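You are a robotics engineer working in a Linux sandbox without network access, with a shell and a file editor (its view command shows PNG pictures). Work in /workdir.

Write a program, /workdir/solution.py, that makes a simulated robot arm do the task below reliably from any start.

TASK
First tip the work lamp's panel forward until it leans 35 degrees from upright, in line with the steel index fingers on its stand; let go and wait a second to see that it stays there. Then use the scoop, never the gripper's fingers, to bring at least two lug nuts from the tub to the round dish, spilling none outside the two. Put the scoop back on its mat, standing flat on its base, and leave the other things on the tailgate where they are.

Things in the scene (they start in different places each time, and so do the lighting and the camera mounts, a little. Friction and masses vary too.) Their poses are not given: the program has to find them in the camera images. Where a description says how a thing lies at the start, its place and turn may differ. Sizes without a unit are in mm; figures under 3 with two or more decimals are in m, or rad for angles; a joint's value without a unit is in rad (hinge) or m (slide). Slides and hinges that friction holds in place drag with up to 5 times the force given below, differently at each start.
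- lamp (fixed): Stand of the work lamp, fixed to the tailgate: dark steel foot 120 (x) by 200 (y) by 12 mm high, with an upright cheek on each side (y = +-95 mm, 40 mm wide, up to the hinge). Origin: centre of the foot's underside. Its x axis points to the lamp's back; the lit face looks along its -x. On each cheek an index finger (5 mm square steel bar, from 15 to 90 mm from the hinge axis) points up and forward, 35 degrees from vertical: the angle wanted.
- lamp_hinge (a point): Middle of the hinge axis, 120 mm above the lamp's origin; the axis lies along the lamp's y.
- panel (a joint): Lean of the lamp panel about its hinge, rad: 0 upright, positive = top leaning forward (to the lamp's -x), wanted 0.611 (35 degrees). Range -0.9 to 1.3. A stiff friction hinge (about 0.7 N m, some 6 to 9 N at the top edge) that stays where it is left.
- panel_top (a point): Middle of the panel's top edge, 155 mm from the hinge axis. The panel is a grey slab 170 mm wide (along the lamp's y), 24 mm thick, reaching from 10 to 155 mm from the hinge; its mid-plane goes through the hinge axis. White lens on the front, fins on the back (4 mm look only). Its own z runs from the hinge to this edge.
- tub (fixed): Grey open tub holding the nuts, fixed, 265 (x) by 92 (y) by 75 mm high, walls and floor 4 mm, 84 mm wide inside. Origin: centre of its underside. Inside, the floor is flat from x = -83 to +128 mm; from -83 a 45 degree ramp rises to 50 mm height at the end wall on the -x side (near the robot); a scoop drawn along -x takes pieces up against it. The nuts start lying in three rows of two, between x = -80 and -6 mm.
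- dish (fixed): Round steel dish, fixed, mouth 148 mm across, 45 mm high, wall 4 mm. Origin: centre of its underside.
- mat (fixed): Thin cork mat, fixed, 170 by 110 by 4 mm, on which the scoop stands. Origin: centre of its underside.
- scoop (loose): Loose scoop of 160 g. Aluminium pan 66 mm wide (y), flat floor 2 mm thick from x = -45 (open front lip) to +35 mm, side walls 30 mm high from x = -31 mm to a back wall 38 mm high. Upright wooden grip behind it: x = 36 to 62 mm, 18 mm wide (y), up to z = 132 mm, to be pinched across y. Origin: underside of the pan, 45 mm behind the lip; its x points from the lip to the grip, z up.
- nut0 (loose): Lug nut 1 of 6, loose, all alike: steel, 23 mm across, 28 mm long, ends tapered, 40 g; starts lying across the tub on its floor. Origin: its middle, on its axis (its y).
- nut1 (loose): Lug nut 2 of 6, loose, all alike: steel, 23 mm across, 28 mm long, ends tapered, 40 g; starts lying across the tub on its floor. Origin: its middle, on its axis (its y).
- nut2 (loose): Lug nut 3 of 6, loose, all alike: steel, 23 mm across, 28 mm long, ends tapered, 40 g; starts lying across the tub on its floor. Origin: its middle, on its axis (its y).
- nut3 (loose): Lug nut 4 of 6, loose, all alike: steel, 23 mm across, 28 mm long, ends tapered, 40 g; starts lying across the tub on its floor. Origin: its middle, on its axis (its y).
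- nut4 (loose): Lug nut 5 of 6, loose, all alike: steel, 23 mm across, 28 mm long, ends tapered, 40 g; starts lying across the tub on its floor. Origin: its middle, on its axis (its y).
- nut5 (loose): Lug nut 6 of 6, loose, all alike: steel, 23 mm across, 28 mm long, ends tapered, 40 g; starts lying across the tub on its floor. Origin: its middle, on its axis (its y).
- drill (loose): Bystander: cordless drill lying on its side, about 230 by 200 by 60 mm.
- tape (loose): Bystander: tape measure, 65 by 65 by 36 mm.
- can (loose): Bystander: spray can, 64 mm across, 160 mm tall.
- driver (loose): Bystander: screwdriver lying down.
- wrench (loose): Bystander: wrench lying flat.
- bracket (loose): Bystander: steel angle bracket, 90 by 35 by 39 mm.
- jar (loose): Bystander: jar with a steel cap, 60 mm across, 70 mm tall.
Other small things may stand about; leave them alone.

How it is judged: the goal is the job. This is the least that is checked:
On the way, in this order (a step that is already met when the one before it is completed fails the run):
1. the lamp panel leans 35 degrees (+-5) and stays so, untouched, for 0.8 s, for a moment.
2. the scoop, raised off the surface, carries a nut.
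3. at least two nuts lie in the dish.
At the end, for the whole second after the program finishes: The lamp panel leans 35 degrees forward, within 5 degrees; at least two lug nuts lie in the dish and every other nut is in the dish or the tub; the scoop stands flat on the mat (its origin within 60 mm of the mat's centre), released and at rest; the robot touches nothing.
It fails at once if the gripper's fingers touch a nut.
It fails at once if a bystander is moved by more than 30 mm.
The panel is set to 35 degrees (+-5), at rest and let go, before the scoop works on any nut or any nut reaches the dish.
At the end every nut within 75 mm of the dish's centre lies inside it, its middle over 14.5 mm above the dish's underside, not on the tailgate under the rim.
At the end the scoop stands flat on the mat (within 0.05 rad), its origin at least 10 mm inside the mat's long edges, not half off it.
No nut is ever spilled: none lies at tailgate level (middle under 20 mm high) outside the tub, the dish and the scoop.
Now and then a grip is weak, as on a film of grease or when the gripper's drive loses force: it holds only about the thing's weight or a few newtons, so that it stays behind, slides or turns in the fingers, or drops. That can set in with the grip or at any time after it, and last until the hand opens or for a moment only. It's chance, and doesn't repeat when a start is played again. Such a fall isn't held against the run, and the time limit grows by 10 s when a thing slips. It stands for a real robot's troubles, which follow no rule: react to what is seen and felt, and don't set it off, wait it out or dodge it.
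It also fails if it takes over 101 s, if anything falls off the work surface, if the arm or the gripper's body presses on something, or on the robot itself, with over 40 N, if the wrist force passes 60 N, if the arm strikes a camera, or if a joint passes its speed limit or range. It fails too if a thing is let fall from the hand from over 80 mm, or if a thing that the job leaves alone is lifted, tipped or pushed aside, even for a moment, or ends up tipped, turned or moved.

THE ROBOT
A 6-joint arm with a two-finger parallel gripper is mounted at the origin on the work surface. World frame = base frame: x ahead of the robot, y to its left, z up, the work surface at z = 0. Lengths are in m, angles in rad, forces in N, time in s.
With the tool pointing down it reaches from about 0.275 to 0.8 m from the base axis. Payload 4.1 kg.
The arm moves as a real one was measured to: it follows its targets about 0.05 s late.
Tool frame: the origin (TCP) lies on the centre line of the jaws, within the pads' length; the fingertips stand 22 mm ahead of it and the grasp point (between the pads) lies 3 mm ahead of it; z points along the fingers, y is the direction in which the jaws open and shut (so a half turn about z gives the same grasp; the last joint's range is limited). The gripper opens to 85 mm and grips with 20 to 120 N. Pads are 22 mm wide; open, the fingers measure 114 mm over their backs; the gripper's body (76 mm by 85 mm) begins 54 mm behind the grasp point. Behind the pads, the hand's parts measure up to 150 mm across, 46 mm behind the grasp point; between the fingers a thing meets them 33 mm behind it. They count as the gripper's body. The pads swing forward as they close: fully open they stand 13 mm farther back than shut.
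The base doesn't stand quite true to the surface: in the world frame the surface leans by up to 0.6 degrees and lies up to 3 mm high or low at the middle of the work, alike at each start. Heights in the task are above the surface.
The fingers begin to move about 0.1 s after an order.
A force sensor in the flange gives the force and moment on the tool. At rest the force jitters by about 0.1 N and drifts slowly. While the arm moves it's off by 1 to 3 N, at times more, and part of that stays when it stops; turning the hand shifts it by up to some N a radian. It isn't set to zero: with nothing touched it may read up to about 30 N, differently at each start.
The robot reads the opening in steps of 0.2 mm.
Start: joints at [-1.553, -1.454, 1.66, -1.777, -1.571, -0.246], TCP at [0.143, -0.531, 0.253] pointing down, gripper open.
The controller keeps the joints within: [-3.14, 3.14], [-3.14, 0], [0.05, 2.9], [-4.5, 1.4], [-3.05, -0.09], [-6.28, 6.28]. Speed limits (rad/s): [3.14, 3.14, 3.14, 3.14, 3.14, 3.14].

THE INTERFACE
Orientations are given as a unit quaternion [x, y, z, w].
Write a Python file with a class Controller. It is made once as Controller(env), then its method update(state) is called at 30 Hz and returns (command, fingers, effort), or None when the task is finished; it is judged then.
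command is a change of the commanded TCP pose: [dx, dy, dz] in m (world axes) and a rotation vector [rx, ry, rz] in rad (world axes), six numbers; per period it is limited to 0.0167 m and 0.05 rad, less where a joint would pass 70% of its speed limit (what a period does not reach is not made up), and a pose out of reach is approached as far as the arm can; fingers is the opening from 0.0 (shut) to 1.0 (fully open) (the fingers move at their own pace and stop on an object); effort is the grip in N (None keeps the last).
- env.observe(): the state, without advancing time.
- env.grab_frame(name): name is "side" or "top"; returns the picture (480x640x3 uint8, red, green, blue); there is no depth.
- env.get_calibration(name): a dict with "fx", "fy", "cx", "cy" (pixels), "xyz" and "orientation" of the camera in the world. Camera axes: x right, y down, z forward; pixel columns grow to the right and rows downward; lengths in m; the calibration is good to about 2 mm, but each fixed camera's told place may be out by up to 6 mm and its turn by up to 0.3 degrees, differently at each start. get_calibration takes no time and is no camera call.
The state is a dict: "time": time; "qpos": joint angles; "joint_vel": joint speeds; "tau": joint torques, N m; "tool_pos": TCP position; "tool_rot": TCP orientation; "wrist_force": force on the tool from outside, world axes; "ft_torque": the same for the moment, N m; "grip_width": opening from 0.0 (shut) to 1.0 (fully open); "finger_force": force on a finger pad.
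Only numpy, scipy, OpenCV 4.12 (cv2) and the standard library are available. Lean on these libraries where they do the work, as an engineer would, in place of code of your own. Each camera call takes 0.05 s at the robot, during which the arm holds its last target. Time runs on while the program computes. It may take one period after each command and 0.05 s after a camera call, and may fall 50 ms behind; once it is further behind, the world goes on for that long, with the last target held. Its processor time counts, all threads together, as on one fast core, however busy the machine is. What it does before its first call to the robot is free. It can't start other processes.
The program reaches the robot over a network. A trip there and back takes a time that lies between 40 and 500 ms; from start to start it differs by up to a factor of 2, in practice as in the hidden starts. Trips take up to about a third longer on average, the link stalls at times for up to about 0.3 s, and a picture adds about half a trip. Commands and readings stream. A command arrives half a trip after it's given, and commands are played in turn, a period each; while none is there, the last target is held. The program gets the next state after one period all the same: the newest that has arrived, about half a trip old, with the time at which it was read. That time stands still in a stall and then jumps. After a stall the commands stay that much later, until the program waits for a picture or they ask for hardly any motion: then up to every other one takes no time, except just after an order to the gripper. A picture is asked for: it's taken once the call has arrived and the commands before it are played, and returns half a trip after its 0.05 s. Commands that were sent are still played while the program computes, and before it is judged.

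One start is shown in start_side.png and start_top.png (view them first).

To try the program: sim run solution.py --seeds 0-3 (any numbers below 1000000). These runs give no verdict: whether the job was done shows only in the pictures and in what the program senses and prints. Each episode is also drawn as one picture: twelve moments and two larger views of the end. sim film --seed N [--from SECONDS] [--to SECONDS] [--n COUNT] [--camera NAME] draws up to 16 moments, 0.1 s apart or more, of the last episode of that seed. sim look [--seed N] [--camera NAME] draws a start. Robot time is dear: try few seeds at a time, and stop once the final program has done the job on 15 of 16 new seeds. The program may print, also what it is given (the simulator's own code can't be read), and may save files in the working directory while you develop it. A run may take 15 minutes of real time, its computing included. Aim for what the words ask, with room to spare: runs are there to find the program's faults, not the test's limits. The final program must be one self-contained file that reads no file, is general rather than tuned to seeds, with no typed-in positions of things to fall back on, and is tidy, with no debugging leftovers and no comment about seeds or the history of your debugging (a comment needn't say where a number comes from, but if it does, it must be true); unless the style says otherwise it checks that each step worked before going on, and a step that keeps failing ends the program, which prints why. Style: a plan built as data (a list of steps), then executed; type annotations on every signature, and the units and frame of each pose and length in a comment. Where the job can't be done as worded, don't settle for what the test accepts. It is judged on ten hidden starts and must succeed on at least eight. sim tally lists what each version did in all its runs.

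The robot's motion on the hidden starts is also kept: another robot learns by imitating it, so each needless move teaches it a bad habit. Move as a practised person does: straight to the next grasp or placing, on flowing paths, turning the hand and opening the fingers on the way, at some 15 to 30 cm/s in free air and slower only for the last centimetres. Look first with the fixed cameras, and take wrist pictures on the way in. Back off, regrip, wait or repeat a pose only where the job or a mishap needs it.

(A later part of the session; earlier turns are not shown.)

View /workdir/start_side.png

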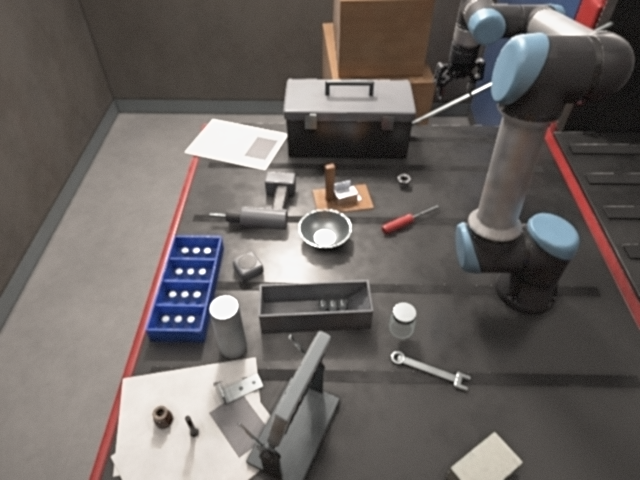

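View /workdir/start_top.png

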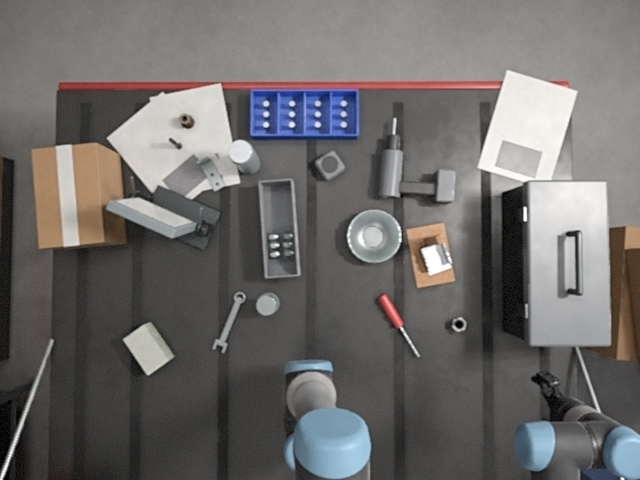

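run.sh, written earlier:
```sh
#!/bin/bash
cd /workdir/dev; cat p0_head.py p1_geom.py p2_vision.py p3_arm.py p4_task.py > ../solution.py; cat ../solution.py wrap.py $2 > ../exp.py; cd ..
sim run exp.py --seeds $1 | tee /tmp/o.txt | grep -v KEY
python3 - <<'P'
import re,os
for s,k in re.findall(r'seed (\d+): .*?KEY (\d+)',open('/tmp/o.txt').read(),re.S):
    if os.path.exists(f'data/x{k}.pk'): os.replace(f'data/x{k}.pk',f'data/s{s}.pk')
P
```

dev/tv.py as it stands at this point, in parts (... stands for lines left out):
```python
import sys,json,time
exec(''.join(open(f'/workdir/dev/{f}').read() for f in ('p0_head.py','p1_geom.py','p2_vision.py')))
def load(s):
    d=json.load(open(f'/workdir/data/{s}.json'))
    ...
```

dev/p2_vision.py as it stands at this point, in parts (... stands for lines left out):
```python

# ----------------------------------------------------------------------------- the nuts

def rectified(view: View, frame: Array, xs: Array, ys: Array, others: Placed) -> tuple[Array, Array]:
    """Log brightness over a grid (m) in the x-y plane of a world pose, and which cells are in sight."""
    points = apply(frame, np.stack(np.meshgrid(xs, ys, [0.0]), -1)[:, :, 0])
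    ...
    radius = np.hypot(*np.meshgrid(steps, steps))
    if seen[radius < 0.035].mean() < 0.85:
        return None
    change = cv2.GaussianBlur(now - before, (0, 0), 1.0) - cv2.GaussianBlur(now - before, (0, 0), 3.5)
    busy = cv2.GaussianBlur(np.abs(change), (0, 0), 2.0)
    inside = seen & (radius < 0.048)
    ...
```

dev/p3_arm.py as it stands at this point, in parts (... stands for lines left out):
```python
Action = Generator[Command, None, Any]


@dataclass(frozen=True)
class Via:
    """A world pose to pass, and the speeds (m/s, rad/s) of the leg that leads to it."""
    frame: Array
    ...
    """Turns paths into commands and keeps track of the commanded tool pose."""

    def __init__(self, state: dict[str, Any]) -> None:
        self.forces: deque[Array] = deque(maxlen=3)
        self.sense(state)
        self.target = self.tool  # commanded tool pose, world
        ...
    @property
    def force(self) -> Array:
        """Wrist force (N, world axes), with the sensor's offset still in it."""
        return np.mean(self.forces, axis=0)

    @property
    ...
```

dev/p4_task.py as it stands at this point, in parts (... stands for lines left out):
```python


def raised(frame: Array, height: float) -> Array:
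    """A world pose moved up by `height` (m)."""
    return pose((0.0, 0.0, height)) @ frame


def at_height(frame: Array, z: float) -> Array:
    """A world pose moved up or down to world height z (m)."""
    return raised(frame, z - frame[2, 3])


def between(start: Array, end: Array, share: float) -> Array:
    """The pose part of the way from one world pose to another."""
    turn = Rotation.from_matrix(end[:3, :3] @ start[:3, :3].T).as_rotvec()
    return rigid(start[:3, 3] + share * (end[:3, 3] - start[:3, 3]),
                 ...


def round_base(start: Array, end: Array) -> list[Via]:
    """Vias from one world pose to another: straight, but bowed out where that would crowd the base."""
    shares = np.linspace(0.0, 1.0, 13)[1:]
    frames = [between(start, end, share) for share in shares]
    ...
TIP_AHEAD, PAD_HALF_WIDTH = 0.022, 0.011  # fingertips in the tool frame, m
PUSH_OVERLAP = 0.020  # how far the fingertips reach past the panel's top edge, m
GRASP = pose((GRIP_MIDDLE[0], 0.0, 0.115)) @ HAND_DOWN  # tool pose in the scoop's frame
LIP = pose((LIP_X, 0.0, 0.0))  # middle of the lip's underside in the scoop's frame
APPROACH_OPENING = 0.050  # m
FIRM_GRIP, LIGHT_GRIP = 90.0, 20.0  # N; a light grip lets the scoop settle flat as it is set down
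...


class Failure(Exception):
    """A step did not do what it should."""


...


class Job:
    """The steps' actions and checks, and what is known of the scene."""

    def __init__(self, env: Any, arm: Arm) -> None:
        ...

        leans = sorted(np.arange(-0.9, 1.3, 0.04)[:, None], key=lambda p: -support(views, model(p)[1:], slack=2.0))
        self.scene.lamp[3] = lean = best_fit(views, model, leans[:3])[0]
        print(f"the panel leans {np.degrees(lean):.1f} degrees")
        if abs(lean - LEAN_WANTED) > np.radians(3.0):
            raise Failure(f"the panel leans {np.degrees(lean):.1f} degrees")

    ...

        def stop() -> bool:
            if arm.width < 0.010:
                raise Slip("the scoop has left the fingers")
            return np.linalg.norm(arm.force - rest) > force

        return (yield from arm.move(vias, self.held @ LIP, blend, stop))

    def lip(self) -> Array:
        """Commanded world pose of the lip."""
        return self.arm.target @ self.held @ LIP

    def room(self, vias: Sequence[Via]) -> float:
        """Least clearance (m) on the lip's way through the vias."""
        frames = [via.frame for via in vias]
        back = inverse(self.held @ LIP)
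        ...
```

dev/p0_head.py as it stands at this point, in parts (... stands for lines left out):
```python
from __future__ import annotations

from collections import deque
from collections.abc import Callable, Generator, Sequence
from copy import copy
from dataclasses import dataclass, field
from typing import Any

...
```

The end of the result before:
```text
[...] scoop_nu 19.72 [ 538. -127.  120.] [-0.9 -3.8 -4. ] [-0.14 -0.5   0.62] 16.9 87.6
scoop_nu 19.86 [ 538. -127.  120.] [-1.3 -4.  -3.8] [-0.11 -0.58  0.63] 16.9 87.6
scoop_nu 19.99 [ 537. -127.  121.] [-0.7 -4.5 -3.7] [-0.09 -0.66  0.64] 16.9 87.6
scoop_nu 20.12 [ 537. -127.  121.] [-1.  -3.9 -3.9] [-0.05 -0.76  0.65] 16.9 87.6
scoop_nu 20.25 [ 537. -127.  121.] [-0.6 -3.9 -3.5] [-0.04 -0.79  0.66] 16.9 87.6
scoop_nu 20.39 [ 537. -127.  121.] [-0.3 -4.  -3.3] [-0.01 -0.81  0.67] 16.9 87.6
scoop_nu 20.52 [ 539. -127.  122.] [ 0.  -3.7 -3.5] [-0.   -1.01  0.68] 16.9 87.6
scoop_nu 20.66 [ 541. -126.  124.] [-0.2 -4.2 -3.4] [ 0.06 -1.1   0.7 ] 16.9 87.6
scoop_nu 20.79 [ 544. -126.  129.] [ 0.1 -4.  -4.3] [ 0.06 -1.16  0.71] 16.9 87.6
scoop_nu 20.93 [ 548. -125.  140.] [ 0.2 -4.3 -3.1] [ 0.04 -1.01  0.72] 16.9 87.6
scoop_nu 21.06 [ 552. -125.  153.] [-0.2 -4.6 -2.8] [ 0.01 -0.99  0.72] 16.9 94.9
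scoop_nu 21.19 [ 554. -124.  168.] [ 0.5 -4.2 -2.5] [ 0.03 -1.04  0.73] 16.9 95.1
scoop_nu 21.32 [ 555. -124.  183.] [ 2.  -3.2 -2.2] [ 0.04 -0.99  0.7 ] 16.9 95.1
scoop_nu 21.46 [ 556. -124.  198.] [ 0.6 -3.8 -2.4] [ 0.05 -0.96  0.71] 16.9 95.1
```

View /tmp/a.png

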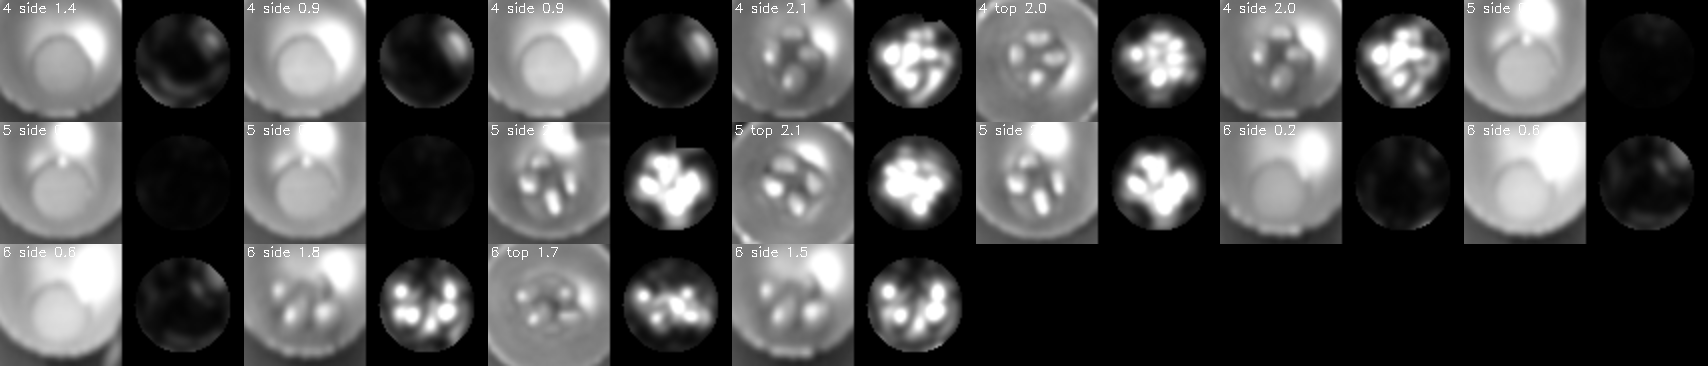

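```bash
cd /workdir/dev; python3 - <<'E'
s=open('p2_vision.py').read()
a=s.index("    change = cv2.GaussianBlur(now"); b=s.index("@dataclass\nclass Scene")
s=s[:a]+'''    detail, change = (np.abs(cv2.GaussianBlur(image, (0, 0), 1.0) - cv2.GaussianBlur(image, (0, 0), 3.5))
                      for image in (now, now - before))
    busy = cv2.GaussianBlur(np.minimum(detail, change), (0, 0), 2.0)[seen & (radius < 0.048)]
    return float((busy > max(0.025, 0.35 * busy.max())).sum() * 0.002 ** 2 / NUT_PATCH)


'''+s[b:]
s=s.replace("def rectified(","NUT_PATCH = 0.0005  # area that one nut changes in the dish's picture, m^2\n\n\ndef rectified(")
open('p2_vision.py','w').write(s)

s=open('p3_arm.py').read()
s=s.replace("deque(maxlen=3)","deque(maxlen=30)")
s=s.replace("return np.mean(self.forces, axis=0)",'''return np.mean(list(self.forces)[-2:], axis=0)

    @property
    def jolt(self) -> Array:
        """Wrist force (N, world axes) over what was usual in the last second."""
        return self.force - np.median(self.forces, axis=0)''')
open('p3_arm.py','w').write(s)
E
cat > p4_task.py <<'E'

# ----------------------------------------------------------------------------- keeping clear

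# Spheres round the hand: centre in the tool frame and radius, m.
HAND_SPHERES = np.array([[0, 0, -0.01, 0.028], [0, 0.042, -0.048, 0.028], [0, -0.042, -0.048, 0.028],
                         [0, 0, -0.09, 0.05], [0, 0, -0.15, 0.05], [0, 0, -0.21, 0.05]])
WRIST = np.array([0.0, 0.0, -0.26])  # centre of the wrist, tool frame, m
WRIST_REACH = 0.26, 0.84  # from the base axis, m
ROOM = 0.02  # clearance wanted, m


def box_distance(points: Array, frame: Array, low: Sequence[float], high: Sequence[float]) -> Array:
    """Distance (m) of world points from a box given by its corners (m) in `frame`."""
    local = apply(inverse(frame), points)
    return np.linalg.norm(local - np.clip(local, low, high), axis=-1)


def post_distance(points: Array, centre: Array, radius: float, height: float) -> Array:
    """Distance (m) of world points from a cylinder standing at world x, y (m)."""
    return np.hypot(np.maximum(np.linalg.norm(points[..., :2] - centre, axis=-1) - radius, 0.0),
                    np.maximum(points[..., 2] - height, 0.0))


def clearance(scene: Scene, tools: Sequence[Array], held: Array | None = None) -> float:
    """Least gap (m) at these tool poses between the hand, with the scoop it holds, and obstacles or its reach."""
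    spheres = HAND_SPHERES
    if held is not None:
        spheres = np.vstack([spheres, np.c_[apply(held, SCOOP_CORNERS), np.zeros(len(SCOOP_CORNERS))]])
    points = np.array([apply(tool, spheres[:, :3]) for tool in tools])
    (_, stand), (_, panel) = lamp_model(scene.lamp)
    tub = np.array([TUB_HALF_LENGTH, TUB_HALF_WIDTH, TUB_HEIGHT])
    gaps = [post_distance(points, scene.can, CAN_RADIUS, CAN_HEIGHT),
            box_distance(points, stand, (-0.06, -0.12, 0.0), (0.03, 0.12, 0.2)),
            box_distance(points, panel, (-0.016, -PANEL_HALF_WIDTH, 0.0), (0.016, PANEL_HALF_WIDTH, PANEL_REACH)),
            box_distance(points, on_surface(*scene.tub), -tub, tub) + 0.01]
    if held is None:
        gaps += [post_distance(points, scene.dish, DISH_RADIUS, DISH_HEIGHT) + 0.01, points[..., 2] + 0.02]
    radii = np.array([np.linalg.norm(apply(tool, WRIST)[:2]) for tool in tools])
    return float(min((np.min(gaps, axis=0) - spheres[:, 3]).min(),
                     radii.min() - WRIST_REACH[0], WRIST_REACH[1] - radii.max()))


def raised(frame: Array, height: float) -> Array:
    """A world pose moved up by `height` (m)."""
    return pose((0.0, 0.0, height)) @ frame


def at_height(frame: Array, z: float) -> Array:
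    """A world pose moved up or down to world height z (m)."""
    return raised(frame, z - frame[2, 3])


def turn_between(start: Array, end: Array) -> Array:
    """Rotation vector (rad, world axes) from one pose to another."""
    return Rotation.from_matrix(end[:3, :3] @ start[:3, :3].T).as_rotvec()


def between(start: Array, end: Array, share: float) -> Array:
    """The pose part of the way from one world pose to another."""
    return rigid(start[:3, 3] + share * (end[:3, 3] - start[:3, 3]),
                 Rotation.from_rotvec(share * turn_between(start, end)).as_matrix() @ start[:3, :3])


def round_base(start: Array, end: Array) -> list[Via]:
    """Vias from one world pose to another: straight, but bowed out where that would crowd the base."""
    shares = np.linspace(0.0, 1.0, 13)[1:]
    frames = [between(start, end, share) for share in shares]
    nearest = min(frames, key=lambda frame: np.linalg.norm(frame[:2, 3]))[:2, 3]
    bow = nearest * max(0.0, min(0.35, np.linalg.norm(end[:2, 3])) / np.linalg.norm(nearest) - 1.0)
    return [Via(pose((*(4 * share * (1 - share) * bow), 0.0)) @ frame) for share, frame in zip(shares, frames)]


# ----------------------------------------------------------------------------- the job

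TIP_AHEAD, PAD_HALF_WIDTH = 0.022, 0.011  # fingertips in the tool frame, m
PUSH_OVERLAP = 0.020  # how far the fingertips reach past the panel's top edge, m
PUSH_EXTRA = 0.025  # the panel stays this far behind the fingertips' nominal place, rad
GRASP = pose(PINCH) @ HAND_DOWN  # usual tool pose in the scoop's frame
LIP = pose((LIP_X, 0.0, 0.0))  # middle of the lip's underside in the scoop's frame
APPROACH_OPENING = 0.050  # m
GRIP_FORCE, WEAK_FORCE = 80.0, 25.0  # N
FEELING_SPEED = 0.014  # where the scoop may touch down, m/s
CARRY_PITCH = 0.30  # lip up, rad
CARRY_HEIGHT = 0.100  # of the scoop's lowest corner over the tailgate, m
ENTRY_X = 0.008  # where the lip comes down behind the nuts, tub frame, m
PLACE_X = LIP_X - 0.008  # where the lip is put on the mat, mat frame, m

# Paths of the lip: x and z (m), pitch (rad, positive is lip up) and the speed to get there (m/s).
# Those in the tub are in its frame with z from its floor; the pour is about the dish's origin.
Path = Sequence[tuple[float, float, float, float]]
LEVEL_ENTRY = ((ENTRY_X, 0.086, 0.0, 0.15), (ENTRY_X, 0.007, 0.0, 0.13), (ENTRY_X - 0.002, 0.001, 0.0, FEELING_SPEED))
STEEP_ENTRY = ((0.025, 0.086, -0.5, 0.15), (0.025, 0.030, -0.5, 0.10), (0.025, 0.001, -0.5, 0.02),
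               (-0.030, 0.001, -0.35, 0.06), (-0.065, 0.001, -0.2, 0.06))
UP_THE_RAMP = ((-0.078, 0.001, 0.0, 0.07), (-0.091, 0.014, 0.11, 0.03), (-0.103, 0.027, 0.22, 0.03),
               (-0.103, 0.040, CARRY_PITCH, 0.04), (-0.092, 0.075, CARRY_PITCH, 0.10), (-0.090, 0.125, CARRY_PITCH, 0.14))
POUR = ((0.010, 0.082, 0.0, 0.10), (0.012, 0.052, -0.28, 0.08), (0.014, 0.040, -0.45, 0.06),
        (0.018, 0.040, -0.80, 0.06), (0.026, 0.062, -0.80, 0.08), (0.022, 0.104, -0.1, 0.15))


def along(frame: Array, path: Path, turn: float = TURN_SPEED) -> list[Via]:
    """World vias for a path of the lip given in `frame`; `turn` in rad/s."""
    return [Via(frame @ pose((x, 0.0, z), pitch=pitch), speed, turn) for x, z, pitch, speed in path]


def lowest(scoop: Array) -> float:
    """World height (m) of the scoop's lowest corner."""
    return float(apply(scoop, SCOOP_CORNERS)[:, 2].min())


class Failure(Exception):
    """A step did not do what it should."""


class Slip(Failure):
    """The grip is weak, or the scoop has moved in the fingers or left them."""


class Job:
    """The steps' actions and checks, and what is known of the scene."""

    def __init__(self, env: Any, arm: Arm) -> None:
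        self.env, self.arm = env, arm
        self.corrections = np.zeros((2, 6))  # of the top and side cameras
        self.scene: Scene
        self.first_views: dict[str, View] = {}
        self.scoop: Array | None = None  # world pose of the scoop when out of the hand; None if unknown
        self.held = inverse(GRASP)  # scoop pose in the tool frame
        self.sag = 0.0  # how much higher the side camera sees the held scoop than it is, m
        self.holding = self.awkward = self.loaded = False
        self.strokes = 0

    # --- looking

    def look(self, name: str) -> View:
        return View(self.env.grab_frame(name), self.env.get_calibration(name), self.corrections[int(name == "side")])

    def solids(self) -> Placed:
        """What may hide the scoop or the dish."""
        return lamp_model(self.scene.lamp) + tub_model(self.scene.tub) + [(FINGERS, self.arm.target)]

    def survey(self) -> Action:
        self.first_views = {name: self.look(name) for name in ("top", "side")}
        self.scene, self.scoop = find_scene(list(self.first_views.values()))
        yield from ()

    def check_survey(self) -> Action:
        scene = self.scene
        found = {"lamp": lamp_model(scene.lamp), "tub": tub_model(scene.tub), "dish": dish_model(scene.dish),
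                 "mat": mat_model(scene.mat), "scoop": [(SCOOP, self.scoop)]}
        for name, placed in found.items():
            if support(list(self.first_views.values()), placed) < 0.4:
                raise Failure(f"the {name} was not found")
        self.corrections = scene.corrections
        yield from ()

    # --- the lamp

    def pusher(self, lean: float, side: float) -> Array:
        """World tool pose at which the shut fingers touch the panel's back (side 1) or front (-1) at a lean (rad)."""
        lamp = on_surface(*self.scene.lamp[:3])
        panel = panel_pose(lamp, lean)
        if side * lean > 0:  # it leans away from the fingers, so their tips meet its face
            tips = apply(panel, (side * PANEL_HALF_THICK, 0.0, PANEL_REACH - PUSH_OVERLAP))
        else:  # its top edge meets their flank
            tips = apply(panel, (side * PANEL_HALF_THICK, 0.0, PANEL_REACH)) - PUSH_OVERLAP * UP
        return pose(tips + side * PAD_HALF_WIDTH * lamp[:3, 0] + TIP_AHEAD * UP, wrap(yaw_of(lamp), np.pi)) @ HAND_DOWN

    def tip_panel(self) -> Action:
        """Pushes the panel's top along its arc with shut fingers, and lets go."""
        arm, lean = self.arm, self.scene.lamp[3]
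        side = 1.0 if lean < LEAN_WANTED else -1.0
        arc = [self.pusher(angle, side) for angle in np.linspace(lean - side * 0.2, LEAN_WANTED + max(side, 0) * PUSH_EXTRA, 16)]
        top = HINGE_HEIGHT + PANEL_REACH * np.cos(lean) + PANEL_HALF_THICK * abs(np.sin(lean))
        vias = round_base(arm.target, at_height(arc[0], top + TIP_AHEAD + 0.03)) + [Via(arc[0], 0.15)]
        vias += [Via(frame, 0.08) for frame in arc[1:-2]] + [Via(frame, 0.04) for frame in arc[-2:]]
        arm.opening, rest = 0.0, arm.force
        yield from arm.move(vias, until=lambda: np.linalg.norm(arm.force - rest) > 48.0)
        away = side * 0.02 * on_surface(*self.scene.lamp[:3])[:3, 0]
        yield from arm.move([Via(pose(away + 0.05 * UP) @ arm.target, 0.15)], blend=0.08)

    def check_panel(self) -> Action:
        yield from self.arm.hold(1.0)
        views, stand = [self.look("side")], self.scene.lamp[:3]

        def model(lean: Array) -> Placed:
            return lamp_model(np.r_[stand, lean])

        leans = sorted(np.arange(-0.9, 1.3, 0.04)[:, None], key=lambda p: -support(views, model(p)[1:], slack=2.0))
        self.scene.lamp[3] = lean = best_fit(views, model, leans[:3])[0]
        print(f"the panel leans {np.degrees(lean):.1f} degrees")
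        if abs(lean - LEAN_WANTED) > np.radians(3.0):
            raise Failure("the panel is not in line with the index fingers")

    # --- moving the scoop

    def lip(self) -> Array:
        """Commanded world pose of the lip."""
        return self.arm.target @ self.held @ LIP

    def weak(self) -> bool:
        return self.arm.state["finger_force"] < WEAK_FORCE

    def in_tub(self, scoop: Array) -> bool:
        """Whether a scoop at this world pose is in or over the tub."""
        x, y, _ = apply(inverse(on_surface(*self.scene.tub)), scoop[:3, 3])
        return abs(x) < TUB_HALF_LENGTH and abs(y) < TUB_HALF_WIDTH

    def carry(self, vias: Sequence[Via], blend: float = 0.12, until: Callable[[], bool] = lambda: False) -> Action:
        """Leads the lip through the vias; True if `until` stopped it."""
        arm, rest = self.arm, self.arm.force

        def stop() -> bool:
            if arm.width < 0.010:
                self.holding = False
                raise Slip("the scoop has left the fingers")
            if until():
                return True
            if np.linalg.norm(arm.force - rest) > 30.0:
                raise Failure("the scoop has run into something")
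            return False

        return (yield from arm.move(vias, self.held @ LIP, blend, stop))

    def room(self, vias: Sequence[Via]) -> float:
        """Least clearance (m) on the lip's way through the vias."""
        frames, back = [via.frame for via in vias], inverse(self.held @ LIP)
        return clearance(self.scene, [between(a, b, share) @ back for a, b in zip(frames, frames[1:])
                                      for share in (0.0, 0.25, 0.5, 0.75, 1.0)], self.held)

    def crossing(self, goal: Array, pitch: float, speed: float) -> list[Via]:
        """Vias for the lip up and across to above a world pose, at a pitch (rad), as low as is clear."""
        start, options = self.lip(), []
        turn = wrap(yaw_of(goal) - yaw_of(start))
        if abs(turn) > 2.0:  # in a half turn the pan swings through the side it is going to
            to_the_left = goal[1, 3] > start[1, 3]
            turn = turn % (2 * np.pi) - (0.0 if to_the_left == (np.cos(yaw_of(start)) < 0) else 2 * np.pi)
        to_grip = pose((GRIP_MIDDLE[0] - LIP_X, 0.0, 0.0))
        first, last = ((pose(end[:3, 3], yaw_of(end), pitch) @ to_grip)[:2, 3] for end in (start, goal))
        for height in (CARRY_HEIGHT, CAN_HEIGHT + 0.03, CAN_HEIGHT + 0.1):
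            height -= lowest(pose(pitch=pitch) @ pose((-GRIP_MIDDLE[0], 0.0, 0.0)))
            options.append([Via(on_surface(*(first + share * (last - first)), yaw_of(start) + share * turn, height)
                                @ pose(pitch=pitch) @ inverse(to_grip), speed) for share in np.linspace(0, 1, 7)])
            if self.room(options[-1]) > ROOM:
                break
        return max(options, key=self.room)

    def check_seat(self, view: View, tolerance: float) -> None:
        """Raises Slip if the grip is weak or the pan has moved by more than `tolerance` (m) in the hand."""
        if self.arm.width < 0.010:
            self.holding = False
            raise Slip("the scoop has left the fingers")
        if not self.awkward:
            slip, evidence = find_slip(view, raised(self.arm.target @ self.held, self.sag), self.solids())
            moved = np.abs(apply(shifted(np.eye(4), slip), SCOOP_CORNERS) - SCOOP_CORNERS).max(0)
            print("seat", (slip * (1e3, 1e3, 57.3)).round(1), (moved * 1e3).round(1), round(evidence, 2))
            if evidence > 0.3 and (moved[2] > tolerance or moved[0] > 0.012):
                self.held = shifted(self.held, slip)
                raise Slip("the scoop has moved in the fingers")
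        if self.weak():
            raise Slip("the grip has gone weak")

    def sees_load(self, view: View) -> bool:
        """False if the pan looks empty."""
        texture = pan_texture(view, raised(self.arm.target @ self.held, self.sag), self.solids())
        print("texture", texture)
        return texture is None or texture > 0.028

    # --- taking the scoop

    def choose_grasp(self, scoop: Array) -> Array:
        """World tool pose for taking the scoop: the usual one unless it has fallen over."""
        options = [(0.0, scoop @ GRASP)]
        if tilt_of(scoop) > 0.45:
            options = []
            for across, slant, z in product((0.0, np.pi / 2), np.arange(-0.9, 0.91, 0.15), (0.085, 0.105)):
                tool = scoop @ pose((GRIP_MIDDLE[0], 0.0, z), across, slant) @ HAND_DOWN
                tips = apply(tool, rectangle(PAD_HALF_WIDTH, APPROACH_OPENING / 2 + 0.008, TIP_AHEAD))
                sunk = max(0.0, on_surface(*tool[:2, 3], 0.0, 0.006)[2, 3] - tips[:, 2].min())
                tool = tool @ pose((0.0, 0.0, -sunk / max(-tool[2, 2], 0.3)))
                cramped = max(0.0, 0.01 - clearance(self.scene, [tool]))
                cost = tilt_of(tool @ HAND_DOWN) ** 2 + slant ** 2 + 0.2 * across + 20 * sunk + 60 * cramped - z
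                options.append((cost, tool))
        tool = min(options, key=lambda option: option[0])[1]
        if tool[2, 2] > -0.4:
            raise Failure("the scoop lies where it can't be grasped")
        return min(tool, tool @ pose(yaw=np.pi), key=lambda t: np.linalg.norm(turn_between(self.arm.target, t)))

    def pick_up(self) -> Action:
        """Grasps the scoop and raises it off what it stands on."""
        arm, scoop = self.arm, self.scoop
        grasp = self.choose_grasp(scoop)
        self.held, self.awkward, self.sag = inverse(grasp) @ scoop, tilt_of(scoop) > 0.45, 0.0
        arm.opening = APPROACH_OPENING
        vias = [Via(grasp, 0.08 if tilt_of(scoop) < 0.05 else 0.04)]
        if np.linalg.norm(grasp[:3, 3] - arm.target[:3, 3]) > 0.05:
            above = grasp @ pose((0.0, 0.0, -0.075))
            level = at_height(between(arm.target, above, 0.6 if self.awkward else 0.3), max(arm.target[2, 3], above[2, 3]))
            vias = [Via(level), Via(above), Via(grasp @ pose((0.0, 0.0, -0.025)), 0.2)] + vias
        if (yield from arm.move(vias, until=lambda: np.linalg.norm(arm.jolt) > 15.0)):
            self.scoop = None
            raise Slip("the hand met something on its way to the scoop")
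        arm.opening, arm.effort = 0.0, GRIP_FORCE
        yield from arm.hold(0.45)
        self.holding, self.scoop = True, None
        view = self.look("side")
        if not self.awkward:
            self.sag = float(np.clip(find_slip(view, scoop, self.solids())[0][1], -0.007, 0.007))
            print("sag", round(self.sag * 1e3, 1))
        yield from arm.hold(0.1)
        yield from self.carry(self.lifting(scoop), 0.08, self.weak)

    def lifting(self, scoop: Array) -> list[Via]:
        """Vias for the lip that raise the scoop from a world pose; one that may hold nuts is tipped back."""
        lip, sheltered = self.lip(), self.in_tub(scoop) and self.strokes > 0
        if self.awkward or not (self.loaded or sheltered):
            return [Via(raised(lip, 0.025), 0.12)]
        tipped = pose(lip[:3, 3], yaw_of(lip), CARRY_PITCH)
        tipped = raised(tipped, lowest(scoop) + 0.006 - lowest(tipped @ inverse(LIP)))
        return [Via(tipped, 0.06, 0.5), Via(at_height(tipped, 0.128), 0.12)]

    def check_grip(self) -> Action:
        view = self.look("side")
        self.check_seat(view, 0.006 if self.strokes == 0 else 0.009)
        self.loaded = self.loaded and not self.awkward and self.sees_load(view)
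        yield from ()

    def check_usable_grip(self) -> Action:
        yield from self.check_grip()
        if self.awkward:
            raise Slip("the scoop is held askew")

    # --- the nuts

    def stroke(self) -> list[Via]:
        """The lip's way through the tub. Later strokes start steeply, to pass over nuts that have rolled back."""
        floor = on_surface(*self.scene.tub, TUB_WALL)
        return along(floor, (STEEP_ENTRY if self.strokes else LEVEL_ENTRY) + UP_THE_RAMP, 0.5)

    def go_to_tub(self) -> Action:
        entry = replace(self.stroke()[0], turn=TURN_SPEED)
        yield from self.carry(self.crossing(entry.frame, 0.0, 0.28) + [entry])

    def check_over_tub(self) -> Action:
        self.check_seat(self.look("side"), 0.005)
        yield from ()

    def scoop_nuts(self) -> Action:
        """Draws the scoop through the tub, giving way where it rubs on the floor, a wall or the ramp."""
        arm, vias = self.arm, self.stroke()
        self.strokes, self.loaded = self.strokes + 1, True
        for _ in range(5):
            if not (yield from self.carry(vias, 0.08, lambda: self.weak() or np.linalg.norm(arm.jolt) > 9.0)):
                return
            if self.weak():
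                raise Slip("the grip has gone weak")
            give, here = pose(0.003 * arm.jolt / np.linalg.norm(arm.jolt)), arm.tool @ self.held @ LIP
            print("rub", arm.jolt.round(1), (inverse(on_surface(*self.scene.tub)) @ here)[:3, 3].round(4))
            gaps = [np.linalg.norm(via.frame[:3, 3] - here[:3, 3]) for via in vias]
            legs = [np.linalg.norm(a.frame[:3, 3] - b.frame[:3, 3]) for a, b in zip(vias, vias[1:])]
            leg = int(np.argmin(np.add(gaps[:-1], gaps[1:]) - legs))
            vias = [Via(give @ here)] + [replace(via, frame=give @ via.frame) for via in vias[leg + 1:]]
            yield from arm.move([Via(vias[0].frame, 0.1)], self.held @ LIP, 0.03)
            yield from arm.hold(0.3)
        yield from self.carry([Via(at_height(self.lip(), 0.125), 0.1)])

    def check_load(self) -> Action:
        view = self.look("side")
        self.check_seat(view, 0.009)
        self.loaded = self.loaded and self.sees_load(view)
        if not self.loaded:
            raise Failure("the pan is empty")
        yield from ()

    def pour(self) -> Action:
        """Carries the nuts to the dish and tips them in, from the side where there is room."""
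        if not self.loaded:
            return
        options = []
        for turn in sorted(np.arange(-1.2, 1.3, 0.2), key=abs):
            tipping = along(on_surface(*self.scene.dish, self.scene.tub[2] + turn), POUR, 0.7)
            options.append(self.crossing(tipping[0].frame, CARRY_PITCH, 0.2) + tipping)
            if self.room(options[-1]) > ROOM:
                break
        yield from self.carry(max(options, key=self.room))
        self.loaded = False

    def count_nuts(self, name: str, view: View, others: Placed) -> None:
        """Raises Failure if the named camera shows too few nuts in the dish; one stroke must leave no doubt."""
        count = nuts_in_dish(self.first_views[name], view, self.scene.dish, others)
        print("count", name, count)
        if count is not None and count < (2.0 if self.strokes < 2 else 1.6):
            raise Failure("too few nuts lie in the dish")

    def check_dish(self) -> Action:
        view, slip = self.look("side"), None
        try:
            self.check_seat(view, 0.009)
        except Slip as error:
            if not self.holding:
                raise
            slip = error  # matters only if the scoop is needed again
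        try:
            self.count_nuts("side", view, self.solids() + [(SCOOP, self.arm.target @ self.held)])
        except Failure as error:
            raise slip or error
        yield from ()

    # --- putting the scoop down

    def upright(self) -> Action:
        """Raises a scoop that was taken lying and turns it upright, with the hand clear of things."""
        to_pinch = pose(PINCH) @ inverse(LIP)
        pinch = self.lip() @ to_pinch
        high = at_height(pinch, CARRY_HEIGHT + 0.14)

        def cost(end: Array) -> float:
            tool = end @ inverse(to_pinch) @ inverse(self.held @ LIP)
            return np.linalg.norm(turn_between(high, end)) + 50 * max(0.0, ROOM - clearance(self.scene, [tool], self.held))

        end = min((pose(high[:3, 3], yaw) for yaw in np.arange(0.0, 6.2, 0.3)), key=cost)
        yield from self.carry([Via(frame @ inverse(to_pinch), 0.15, 0.9) for frame in (high, end)])

    def mat_place(self) -> Array:
        """World pose of the lip for the scoop on the mat, the way round that suits the hand."""
        x, y, yaw = self.scene.mat

        def cost(place: Array) -> float:
            tool = place @ inverse(self.held @ LIP)
            leaning_out = abs(apply(tool, WRIST)[1]) - abs(tool[1, 3])
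            return (abs(wrap(yaw_of(place) - yaw_of(self.lip()))) + 20 * leaning_out
                    + 100 * max(0.0, ROOM - clearance(self.scene, [tool], self.held)))

        return min((on_surface(x, y, yaw + turn, MAT_THICK) @ pose((PLACE_X, 0.0, 0.0)) for turn in (0.0, np.pi)), key=cost)

    def set_down(self, place: Array, way: list[Via], doubt: float) -> Action:
        """Lowers the lip onto a world pose, feeling for the last `doubt` (m), and opens the fingers."""
        arm = self.arm
        end = rigid(place[:3, 3], (way[-1].frame if way else self.lip())[:3, :3])
        end = raised(end, place[2, 3] + 0.0005 - lowest(end @ inverse(LIP)))
        near = raised(end, doubt)
        vias = way + [Via(near, 0.16)] * bool(way or self.lip()[2, 3] > near[2, 3]) + [Via(end, FEELING_SPEED)]
        if (yield from self.carry(vias, 0.1, lambda: arm.jolt[2] > 6.0 and self.lip()[2, 3] < near[2, 3] + 0.01)):
            yield from arm.move([Via(arm.tool, 0.1)], blend=0.02)
        arm.opening, self.holding = APPROACH_OPENING, False
        yield from arm.hold(0.35)
        self.scoop = place @ inverse(LIP)

    def to_mat(self) -> Action:
        if self.awkward:
            yield from self.upright()
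        place = self.mat_place()
        way = self.crossing(place, 0.0, 0.28)
        yield from self.set_down(place, way, 0.02 if self.awkward or self.weak() else 0.008)

    def withdraw(self) -> Action:
        yield from self.arm.move([Via(self.arm.target @ pose((0.0, 0.0, -0.07)), 0.2)], blend=0.1)

    def put_back(self) -> Action:
        yield from self.to_mat()
        yield from self.withdraw()

    def check_finish(self) -> Action:
        top, side = self.look("top"), self.look("side")
        self.scoop = find_standing_scoop([side], self.scene.mat, MAT_THICK, self.solids())
        x, y, _ = apply(inverse(on_surface(*self.scene.mat)), self.scoop[:3, 3])
        print("end", round(x, 3), round(y, 3), round(scoop_evidence([side], self.scoop, self.solids()), 2))
        if scoop_evidence([side], self.scoop, self.solids()) < 0.4 or abs(x) > 0.04 or abs(y) > 0.025:
            self.scoop = None
            raise Slip("the scoop does not stand on the mat")
        self.count_nuts("top", top, [])
        yield from ()

    # --- after a slip

    def let_go(self) -> Action:
        """Puts the scoop down, in the tub if it is over that and else on the mat, and opens the hand."""
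        arm, lip = self.arm, self.lip()
        if not self.holding:
            arm.opening = APPROACH_OPENING
        elif self.awkward:
            yield from self.put_back()
        elif self.in_tub(lip @ inverse(LIP)) and lip[2, 3] < 0.2:
            floor = on_surface(*self.scene.tub, TUB_WALL)
            place = floor @ pose((np.clip(apply(inverse(floor), lip[:3, 3])[0], -0.07, ENTRY_X), 0.0, 0.0))
            over = rigid((*place[:2, 3], lip[2, 3]), lip[:3, :3])
            yield from self.set_down(place, [Via(over, 0.1)] * (lip[2, 3] > 0.04), 0.026 if self.strokes else 0.012)
        elif np.linalg.norm(lip[:2, 3] - self.scene.mat[:2]) < 0.09 and lip[2, 3] < 0.06:
            yield from self.set_down(on_surface(*lip[:2, 3], yaw_of(lip), MAT_THICK), [], 0.012)
        else:
            yield from self.to_mat()

    def find_scoop(self) -> Action:
        """Looks for the scoop where it was put down or, failing that, from out of the cameras' way."""
        arm = self.arm
        if self.scoop is not None:
            yield from arm.hold(0.3)
            slip, evidence = find_slip(self.look("side"), raised(self.scoop, self.sag), self.solids())
            print("put down", (slip * (1e3, 1e3, 57.3)).round(1), round(evidence, 2))
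            if evidence > 0.45 and slip[1] > -0.008 and abs(slip[2]) < 0.45:
                flat = abs(slip[1]) < 0.005 and abs(slip[2]) < 0.05
                self.scoop = shifted(self.scoop, (slip[0] - PINCH[2] * np.sin(slip[2]) / 2, 0.0, 0.0) if flat else slip)
                return
        near = (arm.target @ self.held)[:2, 3]
        if np.linalg.norm(arm.target[:2, 3]) > LOOKOUT_RADIUS + 0.01:
            self.near = near
            clear = arm.target @ pose((0.0, 0.0, -0.06))
            lookout = pose((*(LOOKOUT_RADIUS * near / np.linalg.norm(near)), 0.3), yaw_of(arm.target @ HAND_DOWN)) @ HAND_DOWN
            yield from arm.move([Via(clear, 0.2), Via(at_height(clear, max(clear[2, 3], 0.26))), Via(lookout)])
        views = [self.look("top"), self.look("side")]
        self.scoop = None
        options = [find_standing_scoop(views, self.scene.mat, MAT_THICK, self.solids()),
                   find_fallen_scoop(views, self.near, self.scene.mat, self.solids())]
        evidence = [-1.0 if scoop is None else scoop_evidence(views, scoop, self.solids()) for scoop in options]
        print("search", evidence, options[1] is not None and (options[1][:3, 3].round(3), tilt_of(options[1])))
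        if max(evidence) < 0.35:
            raise Failure("the scoop was not found")
        scoop = options[int(np.argmax(np.add(evidence, (0.05, 0.0))))]
        ground = on_surface(*scoop[:2, 3], 0.0)[2, 3]
        if scoop is options[1] and tilt_of(scoop) < 0.1 and scoop[2, 3] < ground + 0.012:
            scoop = find_standing_scoop(views, scoop[:2, 3], TUB_WALL * self.in_tub(scoop), self.solids())
        self.scoop = scoop


LOOKOUT_RADIUS = 0.31


# ----------------------------------------------------------------------------- the plan

@dataclass(frozen=True)
class Step:
    """An action and its check, with the steps to do in its place after a failure or after a slip."""
    act: Callable[[Job], Action] | None
    check: Callable[[Job], Action] | None
    after_failure: tuple[str, ...]
    after_slip: tuple[str, ...] = ()


RELEASE = ("let go", "find the scoop")
REGRASP = (*RELEASE, "pick up the scoop")
FETCH = ("go to the tub", "scoop up nuts")
STEPS = {
    "survey": Step(Job.survey, Job.check_survey, ("survey",)),
    "tip the panel": Step(Job.tip_panel, Job.check_panel, ("tip the panel",)),
    "pick up the scoop": Step(Job.pick_up, Job.check_usable_grip, REGRASP, REGRASP),
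    "go to the tub": Step(Job.go_to_tub, Job.check_over_tub, ("go to the tub",), (*REGRASP, "go to the tub")),
    "scoop up nuts": Step(Job.scoop_nuts, Job.check_load, FETCH, (*REGRASP, "see the load")),
    "pour": Step(Job.pour, Job.check_dish, (*FETCH, "pour"), (*REGRASP, "pour")),
    "put the scoop back": Step(Job.put_back, Job.check_finish, (*REGRASP, *FETCH, "pour", "put the scoop back"),
                               (*RELEASE, "pick up to put back", "put the scoop back")),
    "see the load": Step(None, Job.check_load, FETCH, (*REGRASP, "see the load")),
    "let go": Step(Job.let_go, None, ("let go",), ("let go",)),
    "find the scoop": Step(Job.find_scoop, None, ("find the scoop",)),
    "pick up to put back": Step(Job.pick_up, Job.check_grip, (*RELEASE, "pick up to put back"),
                                (*RELEASE, "pick up to put back")),
    "clear up": Step(Job.put_back, None, (), ()),
}
PLAN = ["survey", "tip the panel", "pick up the scoop", "go to the tub", "scoop up nuts", "pour", "put the scoop back"]
MOST_FAILURES = 4  # of one step


class Controller:
    def __init__(self, env: Any) -> None:
        self.arm = Arm(env.observe())
        self.job = Job(env, self.arm)
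        self.commands = self.execute(PLAN)

    def execute(self, plan: Sequence[str]) -> Action:
        """Runs the plan's steps in turn, putting in the remedies of those that fail."""
        queue, failures = deque(plan), Counter()
        while queue:
            name = queue.popleft()
            step = STEPS[name]
            try:
                for stage in filter(None, (step.act, step.check)):
                    yield from stage(self.job)
            except Failure as error:
                print(f"{self.arm.state['time']:.1f} s, {name}: {error}")
                failures[name] += 1
                if failures[name] < MOST_FAILURES:
                    queue.extendleft(reversed(step.after_slip if isinstance(error, Slip) else step.after_failure))
                else:
                    print(f"giving up: '{name}' keeps failing ({error})")
                    queue = deque(["clear up"] if self.job.holding else [])

    def update(self, state: dict[str, Any]) -> Command | None:
        self.arm.sense(state)
        return next(self.commands, None)
E
sed -i 's/from collections import deque/from collections import Counter, deque/; s/import dataclass, field/import dataclass, field, replace\nfrom itertools import product/' p0_head.py; ./run.sh 3,7-9
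```

```text
seed 3: ran (19.26 s, 1.43 s of it while the program computed)
  peaks (forces smoothed over 0.04 s; joint_speed as a share of its limit): {'wrist_N': 8.85, 'joint_speed': 0.28}
  printed:
    the panel leans 34.9 degrees
    sag 4.1
    seat [-0.  -3.8  1.8] [3.7 0.  4.2] 0.75
    seat [ 0.6 -6.   1.5] [2.4 0.  6.4] 0.63
    17.5 s, go to the tub: the scoop has moved in the fingers
    Traceback (most recent call last):
      File "/workdir/exp.py", line 1421, in update
        try: c=_Base.update(s,st)
               ~~~~~~~~~~~~^^^^^^
      File "/workdir/exp.py", line 1395, in update
        return next(self.commands, None)
      File "/workdir/exp.py", line 1383, in execute
        yield from stage(self.job)
      File "/workdir/exp.py", line 1294, in let_go
        yield from self.set_down(place, [Via(over, 0.1)] * (lip[2, 3] > 0.04), 0.026 if self.strokes else 0.012)
                                        ~~~~~~~~~~~~~~~~~^~~~~~~~~~~~~~~~~~~~
    TypeError: can't multiply sequence by non-int of type 'numpy.bool'
seed 7: ran (32.66 s, 1.87 s of it while the program computed)
  peaks (forces smoothed over 0.04 s; joint_speed as a share of its limit): {'wrist_N': 7.2, 'joint_speed': 0.29}
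  printed:
    the panel leans 34.4 degrees
    sag 0.0
    seat [ 0.4 -0.5  1. ] [1.5 0.  1.1] 0.72
    seat [-0.2 -0.   0.5] [1.2 0.  0.7] 0.73
    seat [-1.3 -3.5  0.5] [2.3 0.  3.6] 0.55
    texture 0.0625803992152214
    seat [1.1 0.8 0.8] [0.9 0.  2.1] 0.66
    count side 3.4879999999999995
    end -0.008 -0.001 0.73
    count top 5.712
seed 8: ran (41.15 s, 2.33 s of it while the program computed)
  peaks (forces smoothed over 0.04 s; joint_speed as a share of its limit): {'wrist_N': 19.68, 'joint_speed': 0.41}
  printed:
    the panel leans 35.8 degrees
    sag -0.2
    seat [3.7 2.1 2.9] [2.9 0.  7. ] 0.74
    14.8 s, pick up the scoop: the scoop has moved in the fingers
    put down [ 5.4 -0.3  3. ] 0.7
    sag 0.3
    seat [0.3 3.5 0.1] [0.3 0.  3.6] 0.79
    seat [-0.4  3.7 -0. ] [0.4 0.  3.7] 0.72
    rub [ 2.7  0.1 10.6] [0.0071 0.     0.0073]
    seat [-3.8  4.  -1.3] [3.5 0.  4.3] 0.66
    texture 0.11942790448665619
    seat [2.1 0.6 1.3] [1.8 0.  2.8] 0.63
    count side 5.159999999999999
    end -0.009 -0.007 0.73
    count top 3.872
seed 9: ran (33.9 s, 1.85 s of it while the program computed)
  peaks (forces smoothed over 0.04 s; joint_speed as a share of its limit): {'wrist_N': 7.55, 'joint_speed': 0.39}
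  printed:
    the panel leans 35.7 degrees
    sag -1.1
    seat [-2.7  1.4 -1.8] [2.2 0.  1.8] 0.79
    seat [-1.5 -1.4  0. ] [1.6 0.  1.4] 0.76
    seat [ 1.6 -2.7  0.8] [1.4 0.  2.9] 0.73
    texture 0.11567889153957367
    seat [-2.  -4.5 -2. ] [2.  0.  7.7] 0.66
    count side 5.4879999999999995
    end -0.008 0.002 0.76
    count top 5.32
seed 3 drawn, picture: /workdir/pics/film_36_3.png
seed 7 drawn, picture: /workdir/pics/film_36_7.png
seed 8 drawn, picture: /workdir/pics/film_36_8.png
seed 9 drawn, picture: /workdir/pics/film_36_9.png
4 run
```

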